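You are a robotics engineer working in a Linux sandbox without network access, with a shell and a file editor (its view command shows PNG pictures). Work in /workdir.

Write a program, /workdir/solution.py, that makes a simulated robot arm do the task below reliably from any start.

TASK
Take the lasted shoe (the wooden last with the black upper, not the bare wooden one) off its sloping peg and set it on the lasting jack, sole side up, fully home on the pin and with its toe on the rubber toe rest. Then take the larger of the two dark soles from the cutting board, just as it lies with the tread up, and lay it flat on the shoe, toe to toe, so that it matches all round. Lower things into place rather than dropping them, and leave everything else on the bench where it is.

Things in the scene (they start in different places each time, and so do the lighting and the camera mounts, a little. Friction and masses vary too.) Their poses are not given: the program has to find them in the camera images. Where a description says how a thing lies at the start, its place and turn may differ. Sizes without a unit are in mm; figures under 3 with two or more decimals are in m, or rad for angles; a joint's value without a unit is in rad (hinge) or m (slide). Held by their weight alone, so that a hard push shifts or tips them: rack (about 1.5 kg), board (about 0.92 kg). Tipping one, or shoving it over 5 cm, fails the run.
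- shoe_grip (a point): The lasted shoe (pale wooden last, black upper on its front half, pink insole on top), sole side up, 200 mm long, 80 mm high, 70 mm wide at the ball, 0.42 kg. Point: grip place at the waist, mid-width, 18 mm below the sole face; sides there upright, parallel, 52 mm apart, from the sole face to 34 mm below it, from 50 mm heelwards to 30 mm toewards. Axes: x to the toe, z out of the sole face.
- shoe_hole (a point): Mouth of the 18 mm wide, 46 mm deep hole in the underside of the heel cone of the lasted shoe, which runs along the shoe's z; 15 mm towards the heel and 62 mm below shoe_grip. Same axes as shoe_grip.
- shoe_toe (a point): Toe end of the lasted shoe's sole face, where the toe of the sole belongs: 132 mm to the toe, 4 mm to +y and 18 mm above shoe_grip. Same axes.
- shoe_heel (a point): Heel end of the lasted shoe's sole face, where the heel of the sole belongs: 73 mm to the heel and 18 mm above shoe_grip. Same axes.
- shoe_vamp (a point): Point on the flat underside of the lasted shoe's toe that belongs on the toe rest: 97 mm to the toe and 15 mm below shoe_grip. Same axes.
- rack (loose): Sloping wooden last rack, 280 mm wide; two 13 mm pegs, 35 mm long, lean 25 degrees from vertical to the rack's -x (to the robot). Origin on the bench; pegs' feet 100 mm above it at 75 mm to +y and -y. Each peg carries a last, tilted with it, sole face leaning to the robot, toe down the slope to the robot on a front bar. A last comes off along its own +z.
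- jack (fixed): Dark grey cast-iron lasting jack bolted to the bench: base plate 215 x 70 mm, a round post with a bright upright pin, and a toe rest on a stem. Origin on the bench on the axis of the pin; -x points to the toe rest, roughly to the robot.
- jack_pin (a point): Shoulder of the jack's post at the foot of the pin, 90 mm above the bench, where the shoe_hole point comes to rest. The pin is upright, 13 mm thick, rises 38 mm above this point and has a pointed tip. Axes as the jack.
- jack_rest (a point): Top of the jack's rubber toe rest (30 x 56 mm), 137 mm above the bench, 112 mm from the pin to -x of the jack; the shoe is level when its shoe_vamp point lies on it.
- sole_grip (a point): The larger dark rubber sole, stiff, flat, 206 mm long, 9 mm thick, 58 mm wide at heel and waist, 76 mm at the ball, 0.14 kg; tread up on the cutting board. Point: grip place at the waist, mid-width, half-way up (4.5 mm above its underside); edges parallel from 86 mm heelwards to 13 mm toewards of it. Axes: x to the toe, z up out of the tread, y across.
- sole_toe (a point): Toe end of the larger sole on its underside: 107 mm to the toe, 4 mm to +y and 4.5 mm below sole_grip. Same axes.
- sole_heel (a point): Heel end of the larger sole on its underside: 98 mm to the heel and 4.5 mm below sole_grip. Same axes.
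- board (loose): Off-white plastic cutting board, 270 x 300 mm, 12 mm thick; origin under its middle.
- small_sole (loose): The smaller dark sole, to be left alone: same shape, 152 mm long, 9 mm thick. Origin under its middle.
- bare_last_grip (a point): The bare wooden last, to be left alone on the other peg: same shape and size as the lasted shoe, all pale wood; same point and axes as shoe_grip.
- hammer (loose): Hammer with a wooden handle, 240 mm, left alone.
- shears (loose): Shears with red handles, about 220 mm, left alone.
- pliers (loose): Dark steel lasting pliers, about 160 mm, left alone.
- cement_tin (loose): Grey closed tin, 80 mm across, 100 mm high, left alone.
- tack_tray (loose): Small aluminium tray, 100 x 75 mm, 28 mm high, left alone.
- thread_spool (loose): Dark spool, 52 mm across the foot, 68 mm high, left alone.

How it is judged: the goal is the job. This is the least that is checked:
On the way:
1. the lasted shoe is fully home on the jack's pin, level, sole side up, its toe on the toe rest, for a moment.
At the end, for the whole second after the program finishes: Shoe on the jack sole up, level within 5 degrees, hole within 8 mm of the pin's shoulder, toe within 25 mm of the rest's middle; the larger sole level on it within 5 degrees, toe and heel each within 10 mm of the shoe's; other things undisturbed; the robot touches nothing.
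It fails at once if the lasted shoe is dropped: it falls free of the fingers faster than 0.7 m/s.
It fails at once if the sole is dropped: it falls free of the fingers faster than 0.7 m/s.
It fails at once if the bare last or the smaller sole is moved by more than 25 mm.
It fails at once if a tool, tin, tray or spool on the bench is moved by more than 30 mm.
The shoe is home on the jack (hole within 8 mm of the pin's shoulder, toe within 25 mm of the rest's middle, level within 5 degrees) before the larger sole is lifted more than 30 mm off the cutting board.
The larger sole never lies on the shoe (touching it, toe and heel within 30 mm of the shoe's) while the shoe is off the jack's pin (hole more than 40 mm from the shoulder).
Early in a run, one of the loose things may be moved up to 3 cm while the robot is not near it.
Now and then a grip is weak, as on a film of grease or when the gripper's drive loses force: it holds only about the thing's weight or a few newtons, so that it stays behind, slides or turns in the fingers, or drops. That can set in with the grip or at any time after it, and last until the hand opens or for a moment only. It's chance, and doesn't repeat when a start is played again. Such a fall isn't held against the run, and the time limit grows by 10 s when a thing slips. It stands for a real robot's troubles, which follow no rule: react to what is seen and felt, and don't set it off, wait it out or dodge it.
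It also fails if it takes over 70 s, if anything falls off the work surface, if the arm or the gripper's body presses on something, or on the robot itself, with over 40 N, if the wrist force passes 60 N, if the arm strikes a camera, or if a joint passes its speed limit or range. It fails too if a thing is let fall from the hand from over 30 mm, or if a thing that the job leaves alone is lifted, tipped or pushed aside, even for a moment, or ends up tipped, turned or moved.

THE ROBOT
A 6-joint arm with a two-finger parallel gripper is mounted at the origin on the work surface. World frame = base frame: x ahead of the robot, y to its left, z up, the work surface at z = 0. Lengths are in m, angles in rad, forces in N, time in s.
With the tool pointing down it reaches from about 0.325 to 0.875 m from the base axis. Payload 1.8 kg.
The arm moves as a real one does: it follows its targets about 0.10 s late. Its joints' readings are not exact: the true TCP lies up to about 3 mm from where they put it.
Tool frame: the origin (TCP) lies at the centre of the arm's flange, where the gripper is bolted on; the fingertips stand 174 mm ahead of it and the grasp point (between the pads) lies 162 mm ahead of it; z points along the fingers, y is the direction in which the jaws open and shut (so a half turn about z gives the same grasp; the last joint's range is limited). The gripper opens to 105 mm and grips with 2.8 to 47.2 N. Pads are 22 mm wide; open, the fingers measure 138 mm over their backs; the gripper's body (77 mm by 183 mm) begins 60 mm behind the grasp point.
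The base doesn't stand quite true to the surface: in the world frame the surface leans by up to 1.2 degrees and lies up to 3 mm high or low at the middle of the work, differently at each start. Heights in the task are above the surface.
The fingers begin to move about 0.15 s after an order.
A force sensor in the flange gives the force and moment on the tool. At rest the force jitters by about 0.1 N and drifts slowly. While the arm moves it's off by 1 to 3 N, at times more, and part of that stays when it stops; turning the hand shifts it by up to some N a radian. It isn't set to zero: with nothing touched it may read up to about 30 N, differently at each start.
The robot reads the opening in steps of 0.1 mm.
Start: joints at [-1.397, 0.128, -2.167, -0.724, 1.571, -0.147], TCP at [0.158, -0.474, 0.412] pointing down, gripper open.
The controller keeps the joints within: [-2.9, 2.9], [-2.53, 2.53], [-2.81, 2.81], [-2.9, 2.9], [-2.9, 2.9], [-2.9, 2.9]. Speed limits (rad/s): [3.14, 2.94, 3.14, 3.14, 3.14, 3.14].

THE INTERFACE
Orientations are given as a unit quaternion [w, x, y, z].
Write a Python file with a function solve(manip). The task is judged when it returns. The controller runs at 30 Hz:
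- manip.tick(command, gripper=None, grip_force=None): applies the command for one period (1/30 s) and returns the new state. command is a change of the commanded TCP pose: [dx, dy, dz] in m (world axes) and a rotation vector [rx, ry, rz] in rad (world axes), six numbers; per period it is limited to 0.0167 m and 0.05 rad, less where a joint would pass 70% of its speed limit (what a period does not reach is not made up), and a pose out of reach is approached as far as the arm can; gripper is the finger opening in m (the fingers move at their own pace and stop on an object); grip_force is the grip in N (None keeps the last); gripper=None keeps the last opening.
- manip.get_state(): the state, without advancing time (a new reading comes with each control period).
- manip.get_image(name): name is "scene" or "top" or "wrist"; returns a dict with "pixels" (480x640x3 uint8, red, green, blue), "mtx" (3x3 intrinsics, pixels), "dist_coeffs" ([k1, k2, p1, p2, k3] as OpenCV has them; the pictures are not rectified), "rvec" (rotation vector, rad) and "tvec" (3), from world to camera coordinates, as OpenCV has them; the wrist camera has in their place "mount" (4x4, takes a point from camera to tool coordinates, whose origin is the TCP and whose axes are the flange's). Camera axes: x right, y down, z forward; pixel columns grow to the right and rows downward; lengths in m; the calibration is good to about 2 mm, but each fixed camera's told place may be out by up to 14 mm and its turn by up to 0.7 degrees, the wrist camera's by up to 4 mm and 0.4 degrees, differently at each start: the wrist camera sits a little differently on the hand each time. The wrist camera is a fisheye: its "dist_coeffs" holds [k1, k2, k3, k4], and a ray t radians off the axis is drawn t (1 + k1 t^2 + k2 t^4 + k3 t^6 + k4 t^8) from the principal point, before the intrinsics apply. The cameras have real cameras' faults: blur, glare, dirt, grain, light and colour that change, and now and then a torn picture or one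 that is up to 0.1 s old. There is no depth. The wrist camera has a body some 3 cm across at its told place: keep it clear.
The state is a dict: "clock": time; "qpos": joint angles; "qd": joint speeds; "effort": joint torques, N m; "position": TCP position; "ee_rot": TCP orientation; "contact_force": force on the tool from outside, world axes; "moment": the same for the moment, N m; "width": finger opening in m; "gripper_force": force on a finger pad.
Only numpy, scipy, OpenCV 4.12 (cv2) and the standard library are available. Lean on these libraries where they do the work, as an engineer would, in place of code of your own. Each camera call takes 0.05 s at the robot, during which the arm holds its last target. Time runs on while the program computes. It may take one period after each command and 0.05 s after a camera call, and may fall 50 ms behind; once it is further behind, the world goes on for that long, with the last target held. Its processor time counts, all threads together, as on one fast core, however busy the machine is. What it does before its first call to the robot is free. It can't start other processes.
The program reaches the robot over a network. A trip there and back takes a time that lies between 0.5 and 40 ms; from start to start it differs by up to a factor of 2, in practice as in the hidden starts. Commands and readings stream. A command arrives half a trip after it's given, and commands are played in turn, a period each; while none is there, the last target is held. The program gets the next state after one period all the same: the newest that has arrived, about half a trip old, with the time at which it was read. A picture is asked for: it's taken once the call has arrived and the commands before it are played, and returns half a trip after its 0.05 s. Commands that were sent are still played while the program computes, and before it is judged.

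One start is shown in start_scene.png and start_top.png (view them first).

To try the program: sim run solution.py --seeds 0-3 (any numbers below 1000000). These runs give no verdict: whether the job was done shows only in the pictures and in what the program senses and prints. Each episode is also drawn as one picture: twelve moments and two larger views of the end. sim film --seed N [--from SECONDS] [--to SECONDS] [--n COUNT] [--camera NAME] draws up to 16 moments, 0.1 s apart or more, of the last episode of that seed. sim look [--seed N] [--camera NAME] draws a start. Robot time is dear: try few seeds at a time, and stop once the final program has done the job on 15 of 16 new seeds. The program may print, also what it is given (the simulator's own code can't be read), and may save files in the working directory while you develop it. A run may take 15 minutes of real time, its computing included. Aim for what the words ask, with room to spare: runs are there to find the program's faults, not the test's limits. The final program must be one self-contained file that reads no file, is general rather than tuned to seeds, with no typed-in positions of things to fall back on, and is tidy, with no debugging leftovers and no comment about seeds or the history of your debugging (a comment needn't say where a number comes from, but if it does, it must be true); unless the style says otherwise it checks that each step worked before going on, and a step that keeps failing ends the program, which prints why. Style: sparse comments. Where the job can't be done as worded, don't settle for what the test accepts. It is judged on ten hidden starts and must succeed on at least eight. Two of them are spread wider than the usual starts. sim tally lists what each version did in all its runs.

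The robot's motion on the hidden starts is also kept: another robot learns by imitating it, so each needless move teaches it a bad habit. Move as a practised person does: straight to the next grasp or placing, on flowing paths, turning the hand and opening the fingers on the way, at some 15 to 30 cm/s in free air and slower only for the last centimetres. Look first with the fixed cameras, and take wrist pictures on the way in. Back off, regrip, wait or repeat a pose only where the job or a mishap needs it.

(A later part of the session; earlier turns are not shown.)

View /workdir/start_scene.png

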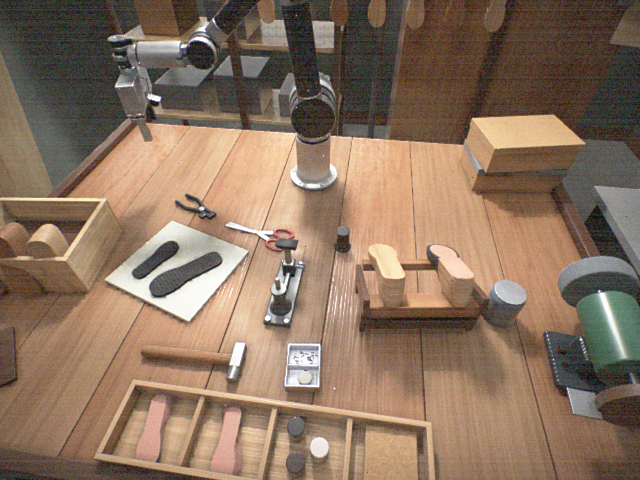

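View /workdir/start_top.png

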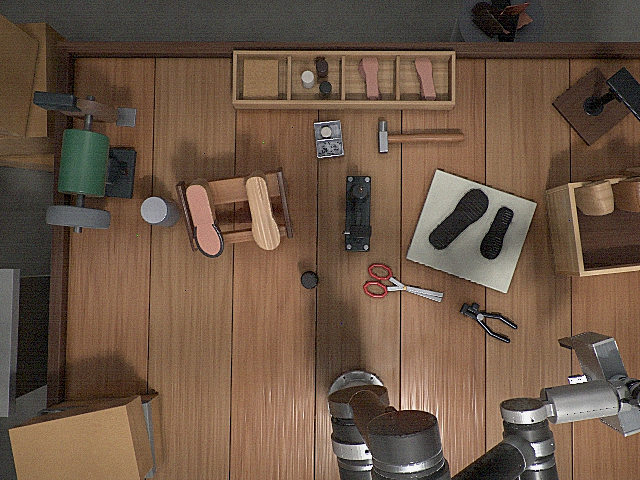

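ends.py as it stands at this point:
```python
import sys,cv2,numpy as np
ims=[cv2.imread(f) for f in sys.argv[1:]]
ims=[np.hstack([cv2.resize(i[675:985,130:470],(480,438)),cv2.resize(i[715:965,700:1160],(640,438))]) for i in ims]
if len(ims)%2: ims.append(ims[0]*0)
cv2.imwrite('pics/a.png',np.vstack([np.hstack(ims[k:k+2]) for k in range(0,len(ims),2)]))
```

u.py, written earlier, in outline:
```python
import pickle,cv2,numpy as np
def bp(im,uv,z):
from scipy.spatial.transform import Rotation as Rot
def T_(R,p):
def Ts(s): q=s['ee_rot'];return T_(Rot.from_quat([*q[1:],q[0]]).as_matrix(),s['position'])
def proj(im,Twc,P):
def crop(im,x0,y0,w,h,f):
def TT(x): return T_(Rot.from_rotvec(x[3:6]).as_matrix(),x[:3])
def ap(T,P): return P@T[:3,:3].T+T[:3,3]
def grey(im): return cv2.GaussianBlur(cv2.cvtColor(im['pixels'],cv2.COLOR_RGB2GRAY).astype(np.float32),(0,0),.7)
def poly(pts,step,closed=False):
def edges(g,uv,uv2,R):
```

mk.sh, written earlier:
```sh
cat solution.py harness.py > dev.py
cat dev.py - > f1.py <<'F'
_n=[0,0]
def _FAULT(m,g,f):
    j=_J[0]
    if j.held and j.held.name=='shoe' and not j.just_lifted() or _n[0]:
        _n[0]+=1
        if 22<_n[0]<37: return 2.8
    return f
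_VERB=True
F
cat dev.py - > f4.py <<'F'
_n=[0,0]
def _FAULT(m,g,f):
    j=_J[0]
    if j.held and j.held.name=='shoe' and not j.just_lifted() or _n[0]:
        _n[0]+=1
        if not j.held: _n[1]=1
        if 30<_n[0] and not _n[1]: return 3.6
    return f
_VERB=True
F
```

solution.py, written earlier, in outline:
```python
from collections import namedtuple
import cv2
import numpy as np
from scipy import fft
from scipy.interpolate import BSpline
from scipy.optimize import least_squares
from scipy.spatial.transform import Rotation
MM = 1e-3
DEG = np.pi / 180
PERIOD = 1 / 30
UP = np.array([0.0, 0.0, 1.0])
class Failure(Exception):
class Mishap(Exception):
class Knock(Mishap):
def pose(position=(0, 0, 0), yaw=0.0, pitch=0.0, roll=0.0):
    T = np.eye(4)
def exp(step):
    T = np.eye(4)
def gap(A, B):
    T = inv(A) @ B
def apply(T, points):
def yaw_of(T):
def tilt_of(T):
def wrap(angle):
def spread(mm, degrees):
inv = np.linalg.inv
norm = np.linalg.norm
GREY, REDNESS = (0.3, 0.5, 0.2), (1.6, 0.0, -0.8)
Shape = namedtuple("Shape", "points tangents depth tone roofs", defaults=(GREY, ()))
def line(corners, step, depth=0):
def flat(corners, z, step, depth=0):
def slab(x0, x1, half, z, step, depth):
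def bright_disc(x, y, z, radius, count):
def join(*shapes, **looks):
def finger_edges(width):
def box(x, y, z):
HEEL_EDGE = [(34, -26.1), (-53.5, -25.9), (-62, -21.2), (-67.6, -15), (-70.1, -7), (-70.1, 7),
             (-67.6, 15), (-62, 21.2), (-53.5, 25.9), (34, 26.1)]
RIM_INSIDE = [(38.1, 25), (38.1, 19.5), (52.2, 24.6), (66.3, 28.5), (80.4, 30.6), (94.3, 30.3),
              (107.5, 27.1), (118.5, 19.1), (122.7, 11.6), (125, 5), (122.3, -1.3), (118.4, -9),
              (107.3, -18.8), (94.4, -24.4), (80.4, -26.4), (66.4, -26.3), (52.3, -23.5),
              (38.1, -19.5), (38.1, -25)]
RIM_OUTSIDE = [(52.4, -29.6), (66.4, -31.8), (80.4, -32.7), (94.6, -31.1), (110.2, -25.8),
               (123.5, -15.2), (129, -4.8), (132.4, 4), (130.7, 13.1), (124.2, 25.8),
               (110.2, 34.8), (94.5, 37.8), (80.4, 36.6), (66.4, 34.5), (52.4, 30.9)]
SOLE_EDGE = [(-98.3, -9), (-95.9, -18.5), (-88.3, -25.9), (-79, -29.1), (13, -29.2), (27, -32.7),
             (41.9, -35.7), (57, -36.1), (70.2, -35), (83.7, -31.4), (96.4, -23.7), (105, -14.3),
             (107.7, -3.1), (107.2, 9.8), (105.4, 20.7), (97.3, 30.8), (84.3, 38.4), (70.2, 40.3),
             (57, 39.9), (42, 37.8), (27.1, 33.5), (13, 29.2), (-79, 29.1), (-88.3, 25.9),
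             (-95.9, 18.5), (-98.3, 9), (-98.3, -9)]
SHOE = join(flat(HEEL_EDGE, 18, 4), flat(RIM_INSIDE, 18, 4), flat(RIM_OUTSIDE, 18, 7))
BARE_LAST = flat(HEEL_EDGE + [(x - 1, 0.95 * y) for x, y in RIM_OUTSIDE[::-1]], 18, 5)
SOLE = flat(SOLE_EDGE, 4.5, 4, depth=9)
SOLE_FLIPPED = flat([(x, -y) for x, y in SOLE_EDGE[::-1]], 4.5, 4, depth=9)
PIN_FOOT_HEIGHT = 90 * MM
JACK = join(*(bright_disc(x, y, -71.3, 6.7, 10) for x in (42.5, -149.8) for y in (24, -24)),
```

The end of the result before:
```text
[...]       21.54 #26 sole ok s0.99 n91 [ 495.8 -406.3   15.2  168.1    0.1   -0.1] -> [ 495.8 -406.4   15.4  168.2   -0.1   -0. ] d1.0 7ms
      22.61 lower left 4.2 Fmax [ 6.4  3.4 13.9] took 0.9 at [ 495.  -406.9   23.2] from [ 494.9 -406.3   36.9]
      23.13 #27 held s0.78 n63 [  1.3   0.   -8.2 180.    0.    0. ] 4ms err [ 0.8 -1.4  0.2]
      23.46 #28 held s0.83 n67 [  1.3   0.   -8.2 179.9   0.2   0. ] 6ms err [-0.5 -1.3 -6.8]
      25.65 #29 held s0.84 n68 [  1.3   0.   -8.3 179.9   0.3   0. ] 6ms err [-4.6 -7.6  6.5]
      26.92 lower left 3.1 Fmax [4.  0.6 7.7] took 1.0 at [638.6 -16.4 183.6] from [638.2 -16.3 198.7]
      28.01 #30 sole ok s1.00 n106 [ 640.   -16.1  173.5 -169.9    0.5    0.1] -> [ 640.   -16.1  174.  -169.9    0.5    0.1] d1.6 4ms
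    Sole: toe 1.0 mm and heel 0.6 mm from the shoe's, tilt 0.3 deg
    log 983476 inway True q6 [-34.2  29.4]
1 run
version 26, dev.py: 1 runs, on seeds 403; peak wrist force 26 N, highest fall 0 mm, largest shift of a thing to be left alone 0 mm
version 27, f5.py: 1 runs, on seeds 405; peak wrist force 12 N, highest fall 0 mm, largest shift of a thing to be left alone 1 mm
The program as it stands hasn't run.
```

```bash
cd /workdir && sim run solution.py --seeds 500-505 2>&1 | cut -c1-200 | grep -v "drawn\|printed"; python3 ends.py pics/film_*_50[0-5].png; sim tally | tail -1
```

View /workdir/pics/a.png

```text
seed 500: ran (20.94 s, 0.23 s of it while the program computed)
  peaks (forces smoothed over 0.04 s; joint_speed as a share of its limit): {'wrist_N': 17.3, 'joint_speed': 0.38}
    Shoe: hole 6.0 mm beside and -2.7 mm above the pin's foot, tilt 0.3 deg, turn 0.5 deg
    Sole: toe 1.9 mm and heel 2.1 mm from the shoe's, tilt 0.1 deg
    Done: the shoe is home on the jack and the sole lies on it.
seed 501: ran (20.18 s, 0.22 s of it while the program computed)
  peaks (forces smoothed over 0.04 s; joint_speed as a share of its limit): {'wrist_N': 6.79, 'joint_speed': 0.59}
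    Shoe: hole 4.0 mm beside and 0.3 mm above the pin's foot, tilt 0.5 deg, turn -0.3 deg
    Sole: toe 0.7 mm and heel 0.8 mm from the shoe's, tilt 0.1 deg
    Done: the shoe is home on the jack and the sole lies on it.
seed 502: ran (20.56 s, 0.23 s of it while the program computed)
  peaks (forces smoothed over 0.04 s; joint_speed as a share of its limit): {'wrist_N': 5.85, 'joint_speed': 0.67}
    Shoe: hole 0.9 mm beside and -5.1 mm above the pin's foot, tilt 0.2 deg, turn -0.1 deg
    Sole: toe 1.6 mm and heel 1.6 mm from the shoe's, tilt 0.0 deg
    Done: the shoe is home on the jack and the sole lies on it.
seed 503: ran (21.52 s, 0.18 s of it while the program computed)
  peaks (forces smoothed over 0.04 s; joint_speed as a share of its limit): {'wrist_N': 9.4, 'joint_speed': 0.67}
    Shoe: hole 2.5 mm beside and -3.9 mm above the pin's foot, tilt 0.9 deg, turn -0.9 deg
    Sole: toe 1.4 mm and heel 2.0 mm from the shoe's, tilt 0.4 deg
    Done: the shoe is home on the jack and the sole lies on it.
seed 504: ran (18.66 s, 0.2 s of it while the program computed)
  peaks (forces smoothed over 0.04 s; joint_speed as a share of its limit): {'wrist_N': 7.0, 'joint_speed': 0.55}
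    Shoe: hole 3.1 mm beside and -3.7 mm above the pin's foot, tilt 1.1 deg, turn 0.1 deg
    Sole: toe 1.1 mm and heel 1.9 mm from the shoe's, tilt 0.9 deg
    Done: the shoe is home on the jack and the sole lies on it.
seed 505: ran (19.92 s, 0.18 s of it while the program computed)
  peaks (forces smoothed over 0.04 s; joint_speed as a share of its limit): {'wrist_N': 10.63, 'joint_speed': 0.38}
    Shoe: hole 3.1 mm beside and -4.8 mm above the pin's foot, tilt 0.8 deg, turn -0.2 deg
    Sole: toe 0.9 mm and heel 0.6 mm from the shoe's, tilt 0.4 deg
    Done: the shoe is home on the jack and the sole lies on it.
6 run
version 28, solution.py as it stands: 6 runs, on seeds 500-505; peak wrist force 17 N, highest fall 0 mm, largest shift of a thing to be left alone 0 mm
```

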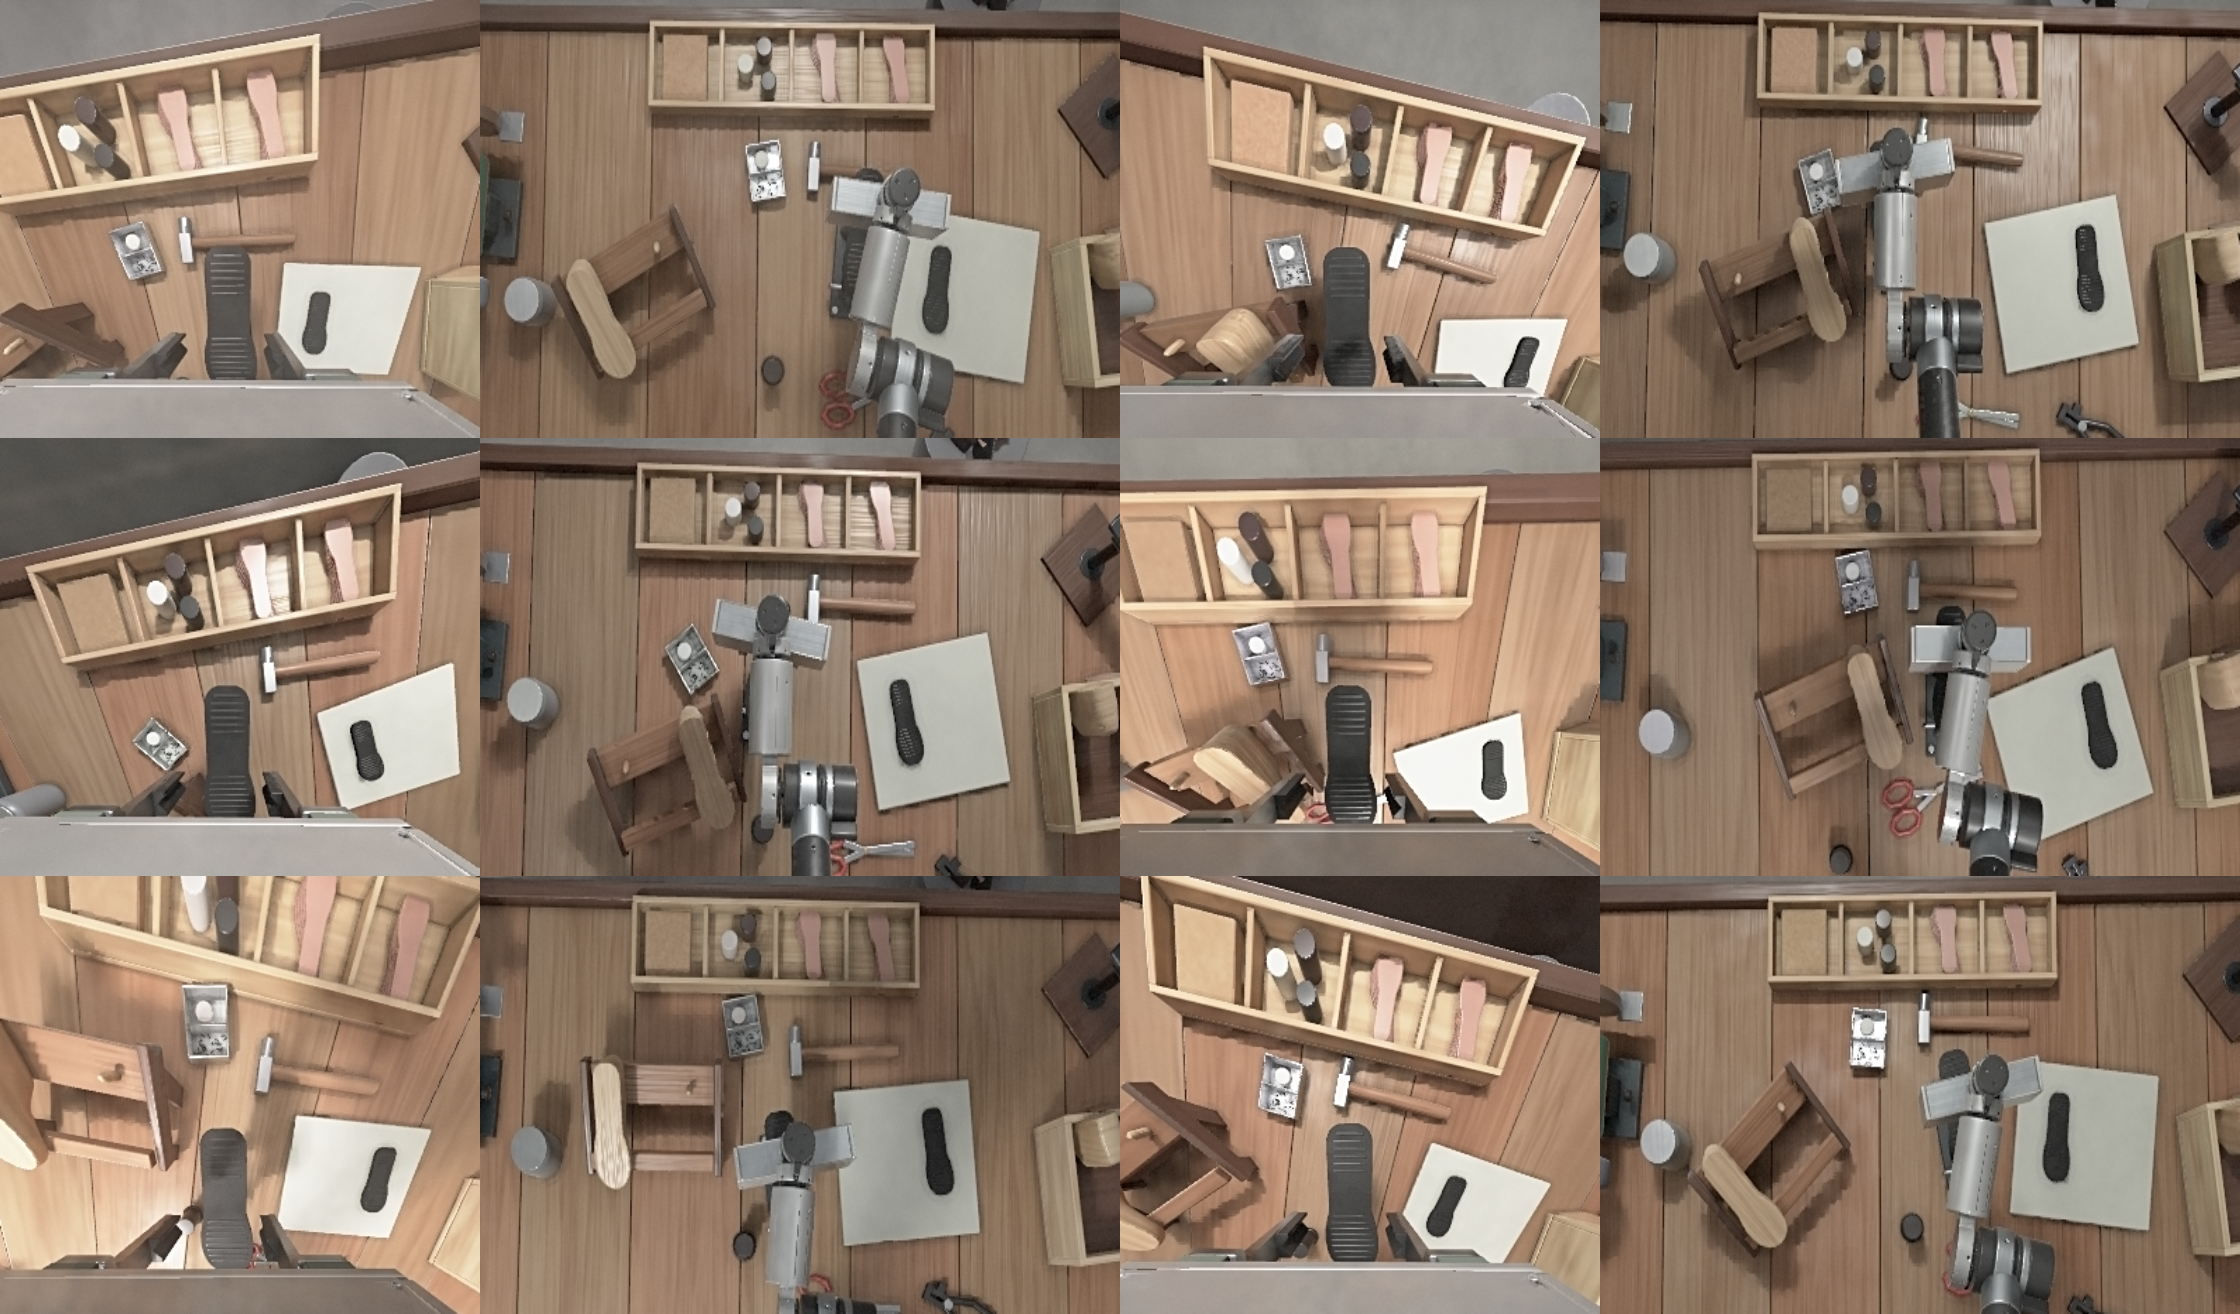

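```bash
cd /workdir && sim run solution.py --seeds 506-510 2>&1 | cut -c1-200 | grep -v "drawn\|printed"; python3 ends.py pics/film_*_50[6-9].png pics/film_*_510.png; sim tally | tail -1
```

View /workdir/pics/a.png

```text
seed 506: ran (19.34 s, 0.23 s of it while the program computed)
  peaks (forces smoothed over 0.04 s; joint_speed as a share of its limit): {'wrist_N': 9.2, 'joint_speed': 0.65}
    Shoe: hole 2.2 mm beside and -1.6 mm above the pin's foot, tilt 0.0 deg, turn 0.5 deg
    Sole: toe 0.9 mm and heel 1.3 mm from the shoe's, tilt 0.2 deg
    Done: the shoe is home on the jack and the sole lies on it.
seed 507: ran (18.87 s, 0.19 s of it while the program computed)
  peaks (forces smoothed over 0.04 s; joint_speed as a share of its limit): {'wrist_N': 8.45, 'joint_speed': 0.57}
    Shoe: hole 1.3 mm beside and -0.7 mm above the pin's foot, tilt 0.6 deg, turn 0.0 deg
    Sole: toe 1.0 mm and heel 0.9 mm from the shoe's, tilt 0.2 deg
    Done: the shoe is home on the jack and the sole lies on it.
seed 508: ran (19.72 s, 0.22 s of it while the program computed)
  peaks (forces smoothed over 0.04 s; joint_speed as a share of its limit): {'wrist_N': 6.83, 'joint_speed': 0.53}
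    Shoe: hole 1.8 mm beside and -3.2 mm above the pin's foot, tilt 0.6 deg, turn 0.1 deg
    Sole: toe 1.4 mm and heel 1.6 mm from the shoe's, tilt 0.2 deg
    Done: the shoe is home on the jack and the sole lies on it.
seed 509: ran (25.72 s, 0.23 s of it while the program computed)
  peaks (forces smoothed over 0.04 s; joint_speed as a share of its limit): {'wrist_N': 18.29, 'joint_speed': 0.52}
    Shoe: hole 2.5 mm beside and -2.6 mm above the pin's foot, tilt 0.3 deg, turn -0.2 deg
    15.5 s: the fingers closed to 42 mm, not on the sole's waist
    Sole: toe 1.5 mm and heel 1.5 mm from the shoe's, tilt 0.1 deg
    Done: the shoe is home on the jack and the sole lies on it.
seed 510: ran (31.05 s, 0.36 s of it while the program computed)
  peaks (forces smoothed over 0.04 s; joint_speed as a share of its limit): {'wrist_N': 18.21, 'joint_speed': 0.57}
    6.2 s: the grip on the shoe is too weak
    6.5 s: the shoe slipped out of the fingers
    Shoe: hole 0.9 mm beside and -3.3 mm above the pin's foot, tilt 0.1 deg, turn -0.1 deg
    Sole: toe 20.6 mm and heel 20.3 mm from the shoe's, tilt 0.9 deg
    22.6 s: the sole does not match the shoe
    Sole: toe 21.1 mm and heel 20.6 mm from the shoe's, tilt 0.2 deg
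    Sole: toe 1.8 mm and heel 2.5 mm from the shoe's, tilt 0.8 deg
    Done: the shoe is home on the jack and the sole lies on it.
5 run
version 28, solution.py as it stands: 11 runs, on seeds 500-510; peak wrist force 18 N, highest fall 1 mm, largest shift of a thing to be left alone 17 mm
```

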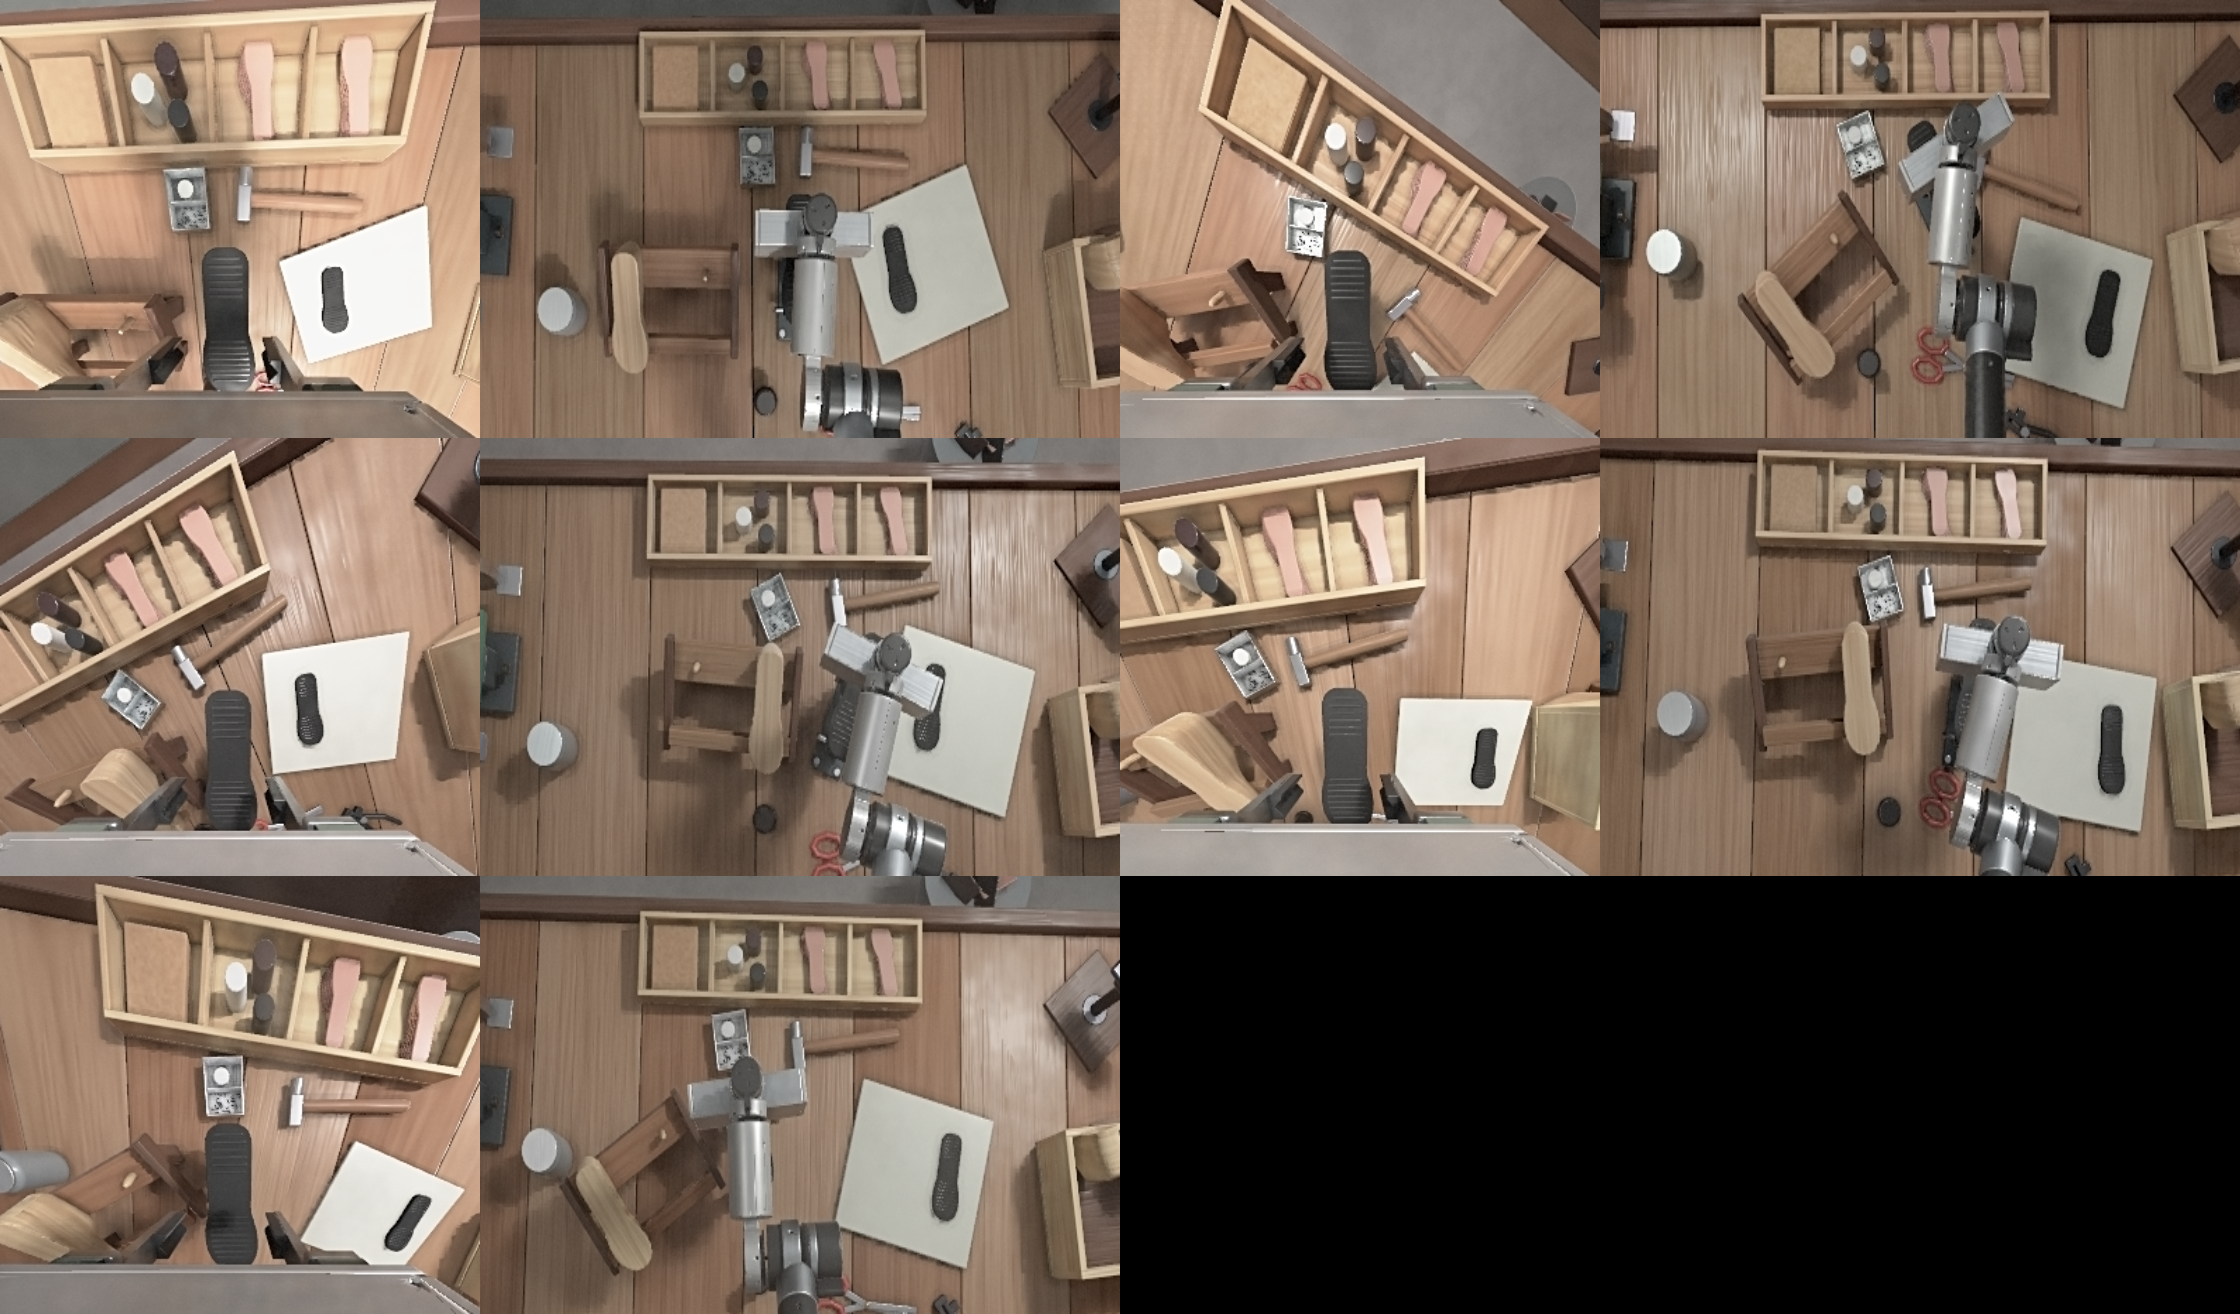

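```bash
cd /workdir && sim film --seed 509 --from 14.5 --to 16.0 --n 16 --camera wrist; python3 - <<'E'
import cv2,glob,os,numpy as np
f=max(glob.glob('/workdir/pics/part_*_509.png'),key=os.path.getmtime);i=cv2.imread(f)
t=[cv2.putText(cv2.resize(i[r*225+60:r*225+150,c*300+85:c*300+225],None,fx=3.4,fy=3.4,interpolation=cv2.INTER_CUBIC),'%.1f'%(14.5+.1*(4*r+c)),(5,25),0,.8,(0,255,0),2) for r in range(4) for c in range(4)]
cv2.imwrite('/workdir/pics/a.png',np.vstack([np.hstack(t[k:k+4]) for k in range(0,16,4)]))
E
sh mk.sh; echo "_VERB=True" >> dev.py; sim run dev.py --seeds 509 2>&1 | cut -c1-200 | grep -v " jack \|shoe ok\|drawn"; sim tally | tail -1
```

View /workdir/pics/a.png

```text
picture: /workdir/pics/part_10_509.png
seed 509: ran (25.62 s, 0.23 s of it while the program computed)
  peaks (forces smoothed over 0.04 s; joint_speed as a share of its limit): {'wrist_N': 18.29, 'joint_speed': 0.52}
  printed:
      5.19 lower left 0.0 Fmax [0.7 0.5 0.5] took 0.5 at [558.7 279.7 143.9] from [552.8 279.9 156.3]
      5.66 #7 held s0.89 n57 [ 15.1   0.    1.5 180.    0.1   0. ] 3ms err [ 0.8 -1.1  0.6]
      6.05 #8 held s0.88 n56 [  15.     0.     1.  -179.8    0.3    0. ] 7ms err [ 4.9 -1.4 -5.3]
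      7.38 #9 held s0.88 n56 [  15.     0.     0.9 -179.8   -0.3    0. ] 4ms err [-7.2 21.6  2.6]
      7.67 #10 held s0.95 n61 [  15.1    0.     0.9 -179.9   -0.5    0. ] 4ms err [-5.9 21.9 10.2]
      8.19 #11 held s0.89 n57 [  15.     0.     0.8 -179.9   -0.6    0. ] 7ms err [-2.3  7.3  7.7]
      10.12 lower left 8.3 Fmax [1.  1.7 5.4] took 1.6 at [582.3 -96.4 149.2] from [581.7 -96.1 196.1]
    Shoe: hole 2.5 mm beside and -2.6 mm above the pin's foot, tilt 0.3 deg, turn -0.2 deg
      13.18 #14 sole ok s0.94 n117 [ 498.1 -266.    19.8   -9.6    0.2    0.1] -> [ 497.9 -265.8   19.3   -9.5    0.3    0.1] d3.5 8ms
      13.64 #15 sole ok s0.84 n105 [ 499.4 -265.7   19.6   -9.6    0.2    0.1] -> [ 499.  -265.7   19.5   -9.6    0.3    0.1] d2.6 6ms
      14.07 #16 sole ok s0.80 n78 [ 499.1 -265.9   15.6   -9.5    0.3    0.1] -> [ 499.  -265.7   17.4   -9.6    0.3    0.1] d1.8 6ms
      14.97 lower left 0.0 Fmax [0.6 1.  0.8] took 0.8 at [ 501.  -267.2   28.8] from [ 500.1 -266.    39.6]
    15.5 s: the fingers closed to 42 mm, not on the sole's waist
      16.69 #17 sole ok s0.99 n92 [ 505.3 -251.6   10.2  -10.1    0.3    0.1] -> [ 505.2 -251.7   12.   -10.2    0.6    0.1] d2.0 8ms
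      16.78 #18 sole ok s0.96 n89 [ 505.2 -251.6   10.6  -10.2    0.3    0.1] -> [ 505.2 -251.7   11.4  -10.2    0.5    0.1] d1.5 6ms
      17.32 #19 sole ok s0.88 n80 [ 504.9 -251.5   10.7  -10.1    0.     0.1] -> [ 505.1 -251.6   11.1  -10.2    0.3    0.1] d1.3 7ms
      18.32 lower left 5.3 Fmax [ 3.6  0.7 12.7] took 0.9 at [ 506.5 -252.    20. ] from [ 506.2 -251.9   32.7]
      18.84 #20 held s0.81 n66 [   0.8    0.    -9.4 -180.    -0.8    0. ] 8ms err [-0.1 -0.  -0.3]
      19.18 #21 held s0.85 n69 [   0.9    0.    -9.2 -179.9   -1.     0. ] 7ms err [-0.4 -0.3 -5.7]
      22.17 #22 held s0.83 n67 [  0.9   0.   -9.  179.9  -0.6   0. ] 4ms err [-4.5 -1.9  9.3]
      23.23 lower left 5.8 Fmax [4.5 1.3 8.3] took 0.8 at [574.6 -95.2 180.3] from [574.1 -95.1 192.7]
      24.32 #23 sole ok s0.99 n105 [575.4 -95.4 170.7 172.1  -0.5  -0.1] -> [575.4 -95.4 170.9 172.1  -0.5  -0.1] d1.6 7ms
    Sole: toe 1.4 mm and heel 1.2 mm from the shoe's, tilt 0.2 deg
    log 172469 inway True q6 [ -9.1 156.3]
1 run
version 28, solution.py as it stands: 11 runs, on seeds 500-510; peak wrist force 18 N, highest fall 1 mm, largest shift of a thing to be left alone 17 mm
```

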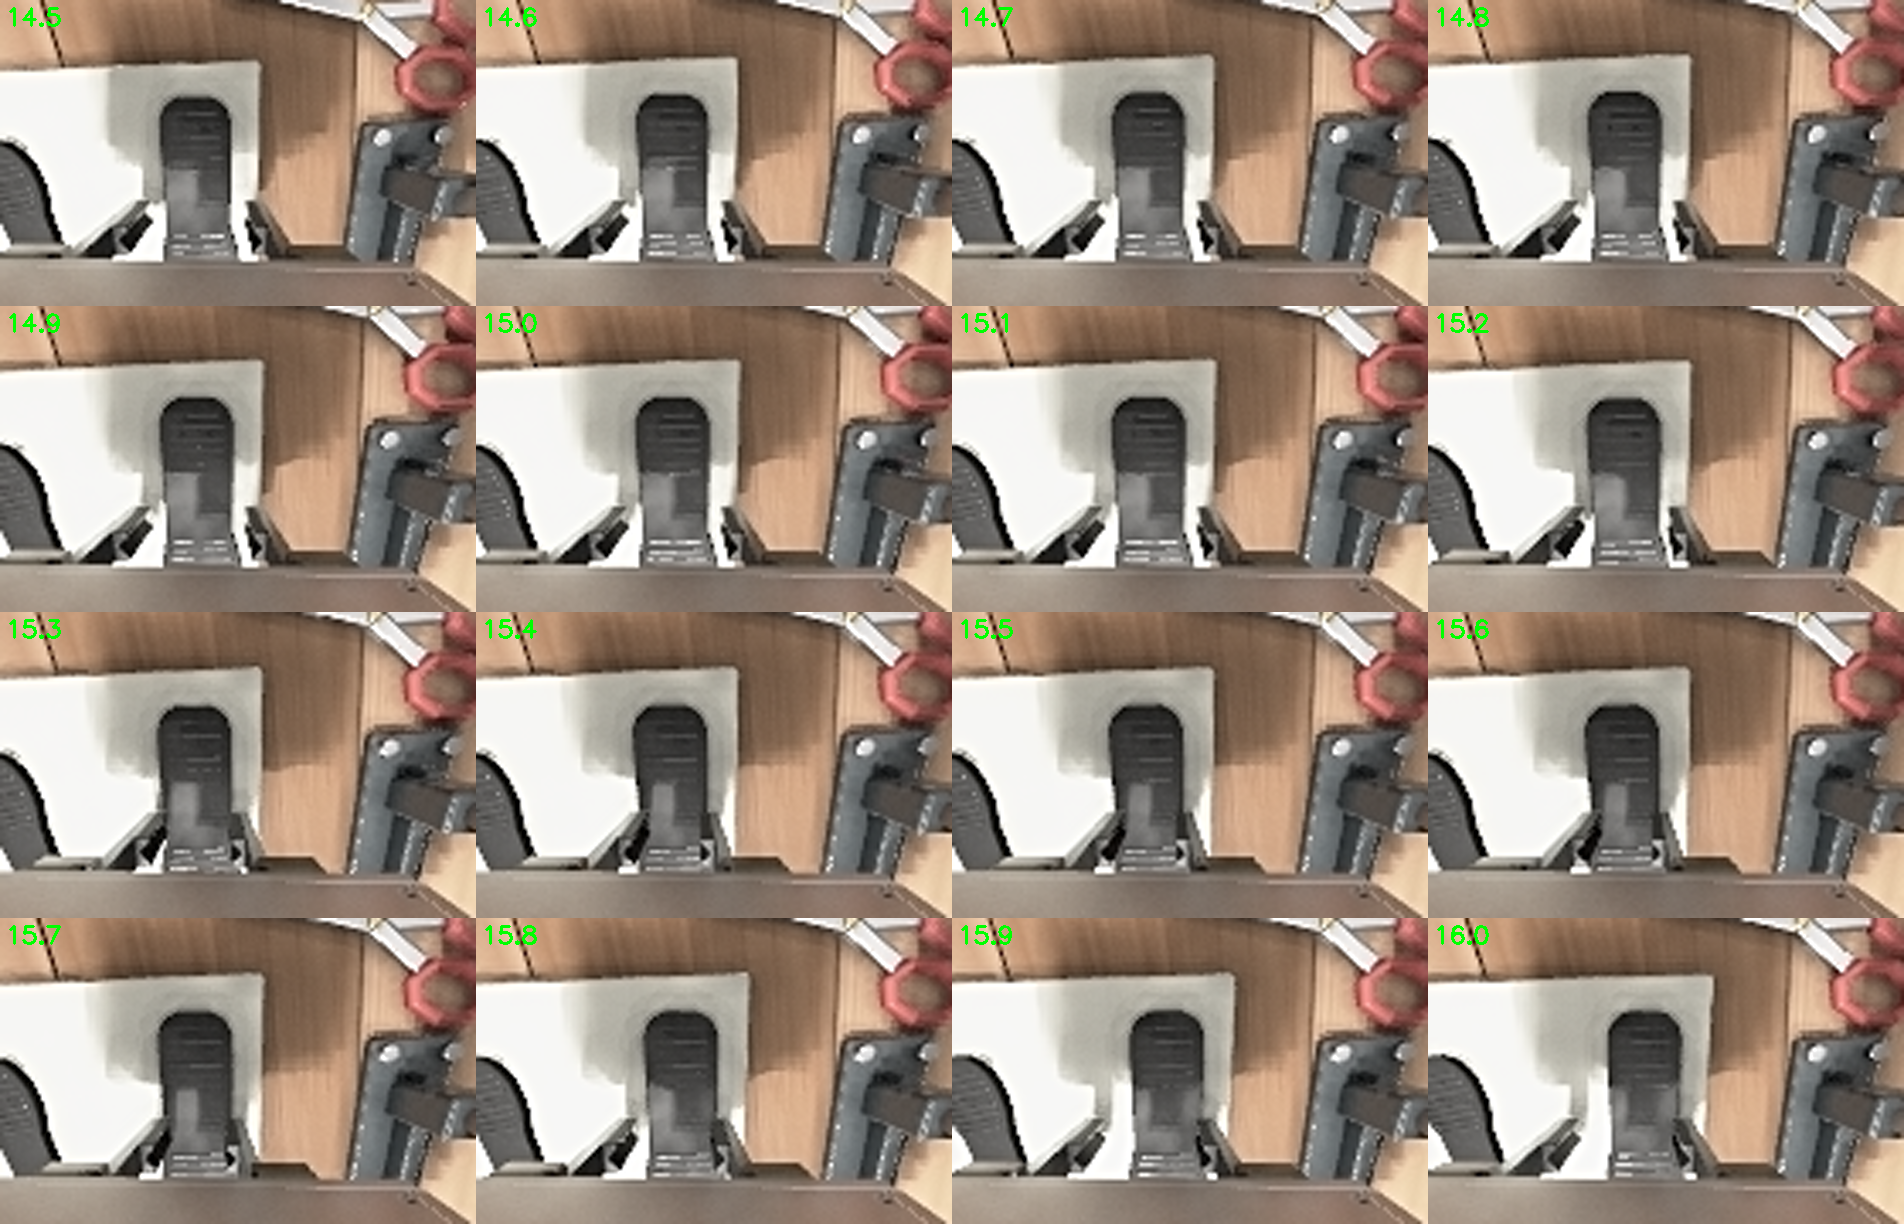

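```bash
cd /workdir && python3 - <<'E'
from u import *
L=pickle.load(open('d/r172469.pkl','rb'));o=[]
for k in(14,15,16,17,19):
    e=[e for e in L['ev'] if e[0]==k];print(k,[round(x[2],2) for x in e]);c=e[-1][1].mean(0)
    o.append(draw(L['im'][k][1],[e[-1][1]],(int(c[0])-48,120,96,230),4))
cv2.imwrite('pics/a.png',np.hstack(o))
E
```

View /workdir/pics/a.png

```text
14 [np.float64(0.94)]
15 [np.float64(0.84)]
16 [np.float64(0.8)]
17 [np.float64(0.99)]
19 [np.float64(0.88)]
```

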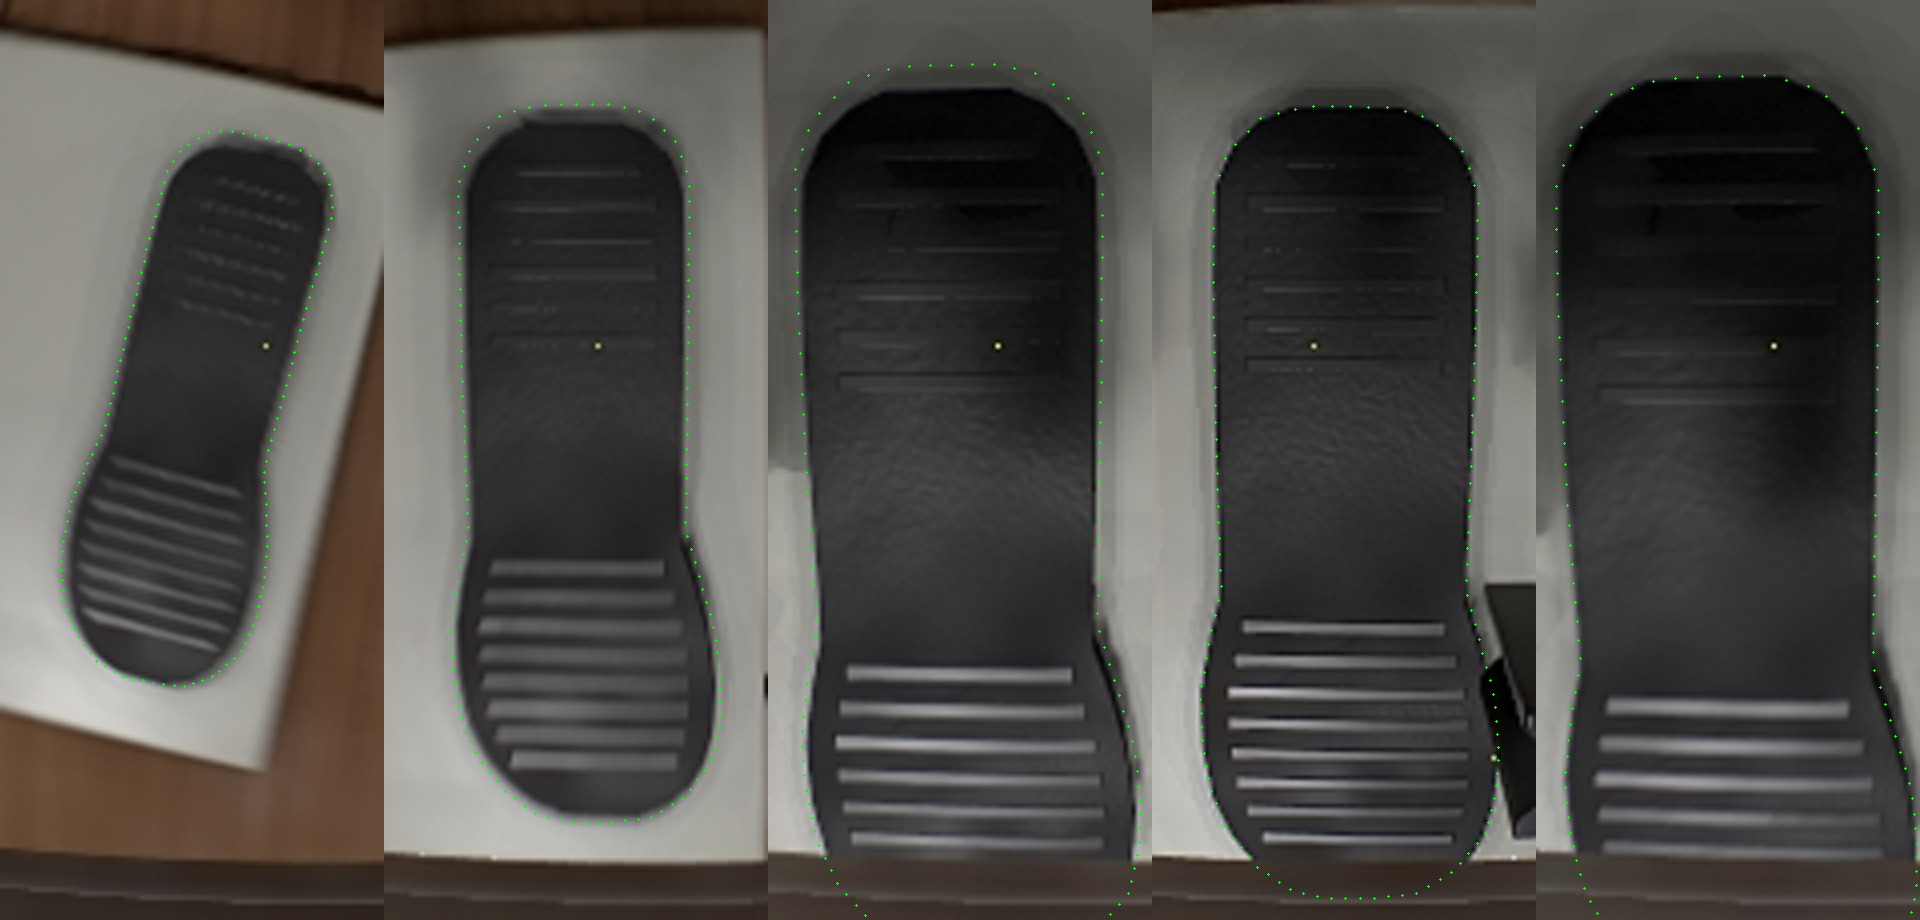

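```bash
cd /workdir && cat > t11.py <<'E'
from solution import *
from u import Ts
import pickle,time
np.set_printoptions(suppress=True,linewidth=220,precision=1)
for fn,ks,T in(('172469',(15,16),pose((.499,-.2657,.0195),-9.6*DEG)),('983476',(20,21,25,26),pose((.496,-.405,.0144),168.3*DEG)),('992557',(14,15,16),pose((.5504,-.4412,.016),-177.9*DEG)),('933465',(17,18),pose((.5527,-.311,.020),-172.4*DEG))):
  L=pickle.load(open(f'd/r{fn}.pkl','rb'));n,im,st=L['im'][0];told=inv(im['mount'])
  mount=inv(View(im,np.eye(4)).refine(finger_edges(st['width']),told,told,spread(2.5,.25),(9,5,2.5,1.5)).pose)
  loose=spread([30,30,10],[.3,.4,5])
  for k in ks:
    n,im,st=L['im'][k];v=View(im,Ts(st)@mount);v.hide_gripper_body();v.hide_fingers(Ts(st),st['width'])
    T0=v.match(SOLE,T,.02,[0],loose).pose
    for dz in(0,.008,-.008):
      s=(v.camera[:3,3]-T0[:3,3]);G=pose(s/s[2]*dz)@T0
      print(fn,k,dz,*['| %.2f z%.1f'%(F.support,F.pose[2,3]*1e3) for F in(v.refine(SOLE,G,G,loose),v.refine(SOLE,G,G,loose,(9,5,2.5,1.5)),v.refine(SOLE,G,G,loose,(12,6,3,1.5)))])
E
OMP_NUM_THREADS=1 python3 t11.py
```

```text
172469 15 0 | 0.85 z4.6 | 0.93 z-2.2 | 0.93 z-2.2
172469 15 0.008 | 0.87 z5.1 | 0.86 z4.9 | 0.94 z-1.9
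172469 15 -0.008 | 0.92 z-2.5 | 0.91 z-2.6 | 0.92 z-2.6
172469 16 0 | 0.95 z5.2 | 0.94 z5.2 | 0.94 z5.3
172469 16 0.008 | 0.95 z5.6 | 0.94 z5.7 | 0.95 z5.7
172469 16 -0.008 | 0.94 z4.6 | 0.94 z4.6 | 0.93 z4.7
983476 20 0 | 0.95 z13.1 | 0.95 z13.1 | 0.95 z13.1
983476 20 0.008 | 0.95 z13.3 | 0.95 z13.3 | 0.95 z13.3
983476 20 -0.008 | 0.94 z12.8 | 0.94 z12.9 | 0.94 z12.8
983476 21 0 | 1.00 z10.0 | 1.00 z10.0 | 1.00 z10.0
983476 21 0.008 | 1.00 z10.3 | 1.00 z10.2 | 1.00 z10.3
983476 21 -0.008 | 1.00 z9.7 | 1.00 z9.7 | 1.00 z9.7
983476 25 0 | 0.98 z10.6 | 0.98 z10.6 | 0.99 z10.6
983476 25 0.008 | 1.00 z10.9 | 1.00 z10.8 | 1.00 z10.8
983476 25 -0.008 | 0.98 z10.4 | 0.98 z10.4 | 0.98 z10.4
983476 26 0 | 0.99 z11.6 | 0.99 z11.6 | 0.99 z11.6
983476 26 0.008 | 0.99 z11.9 | 0.99 z11.9 | 0.99 z11.9
983476 26 -0.008 | 0.99 z11.2 | 0.99 z11.2 | 0.99 z11.2
992557 14 0 | 0.94 z17.3 | 1.00 z9.3 | 1.00 z9.3
992557 14 0.008 | 0.94 z17.8 | 1.00 z9.6 | 1.00 z9.6
992557 14 -0.008 | 0.99 z8.9 | 0.99 z8.9 | 0.99 z9.0
992557 15 0 | 1.00 z13.8 | 1.00 z13.7 | 1.00 z13.8
992557 15 0.008 | 0.82 z19.5 | 1.00 z14.2 | 1.00 z14.0
992557 15 -0.008 | 1.00 z13.6 | 1.00 z13.4 | 1.00 z13.6
992557 16 0 | 0.99 z17.5 | 0.99 z17.5 | 0.99 z17.5
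992557 16 0.008 | 0.99 z17.8 | 0.99 z17.7 | 0.99 z17.8
992557 16 -0.008 | 0.98 z17.3 | 0.98 z17.3 | 0.98 z17.3
933465 17 0 | 0.96 z9.9 | 0.96 z9.9 | 0.96 z9.8
933465 17 0.008 | 0.89 z18.5 | 0.97 z10.2 | 0.97 z10.2
933465 17 -0.008 | 0.97 z9.6 | 0.96 z9.6 | 0.97 z9.7
933465 18 0 | 1.00 z15.6 | 1.00 z15.6 | 1.00 z15.6
933465 18 0.008 | 0.99 z15.9 | 0.99 z15.8 | 0.99 z15.9
933465 18 -0.008 | 0.99 z15.3 | 0.99 z15.2 | 0.99 z15.2
```

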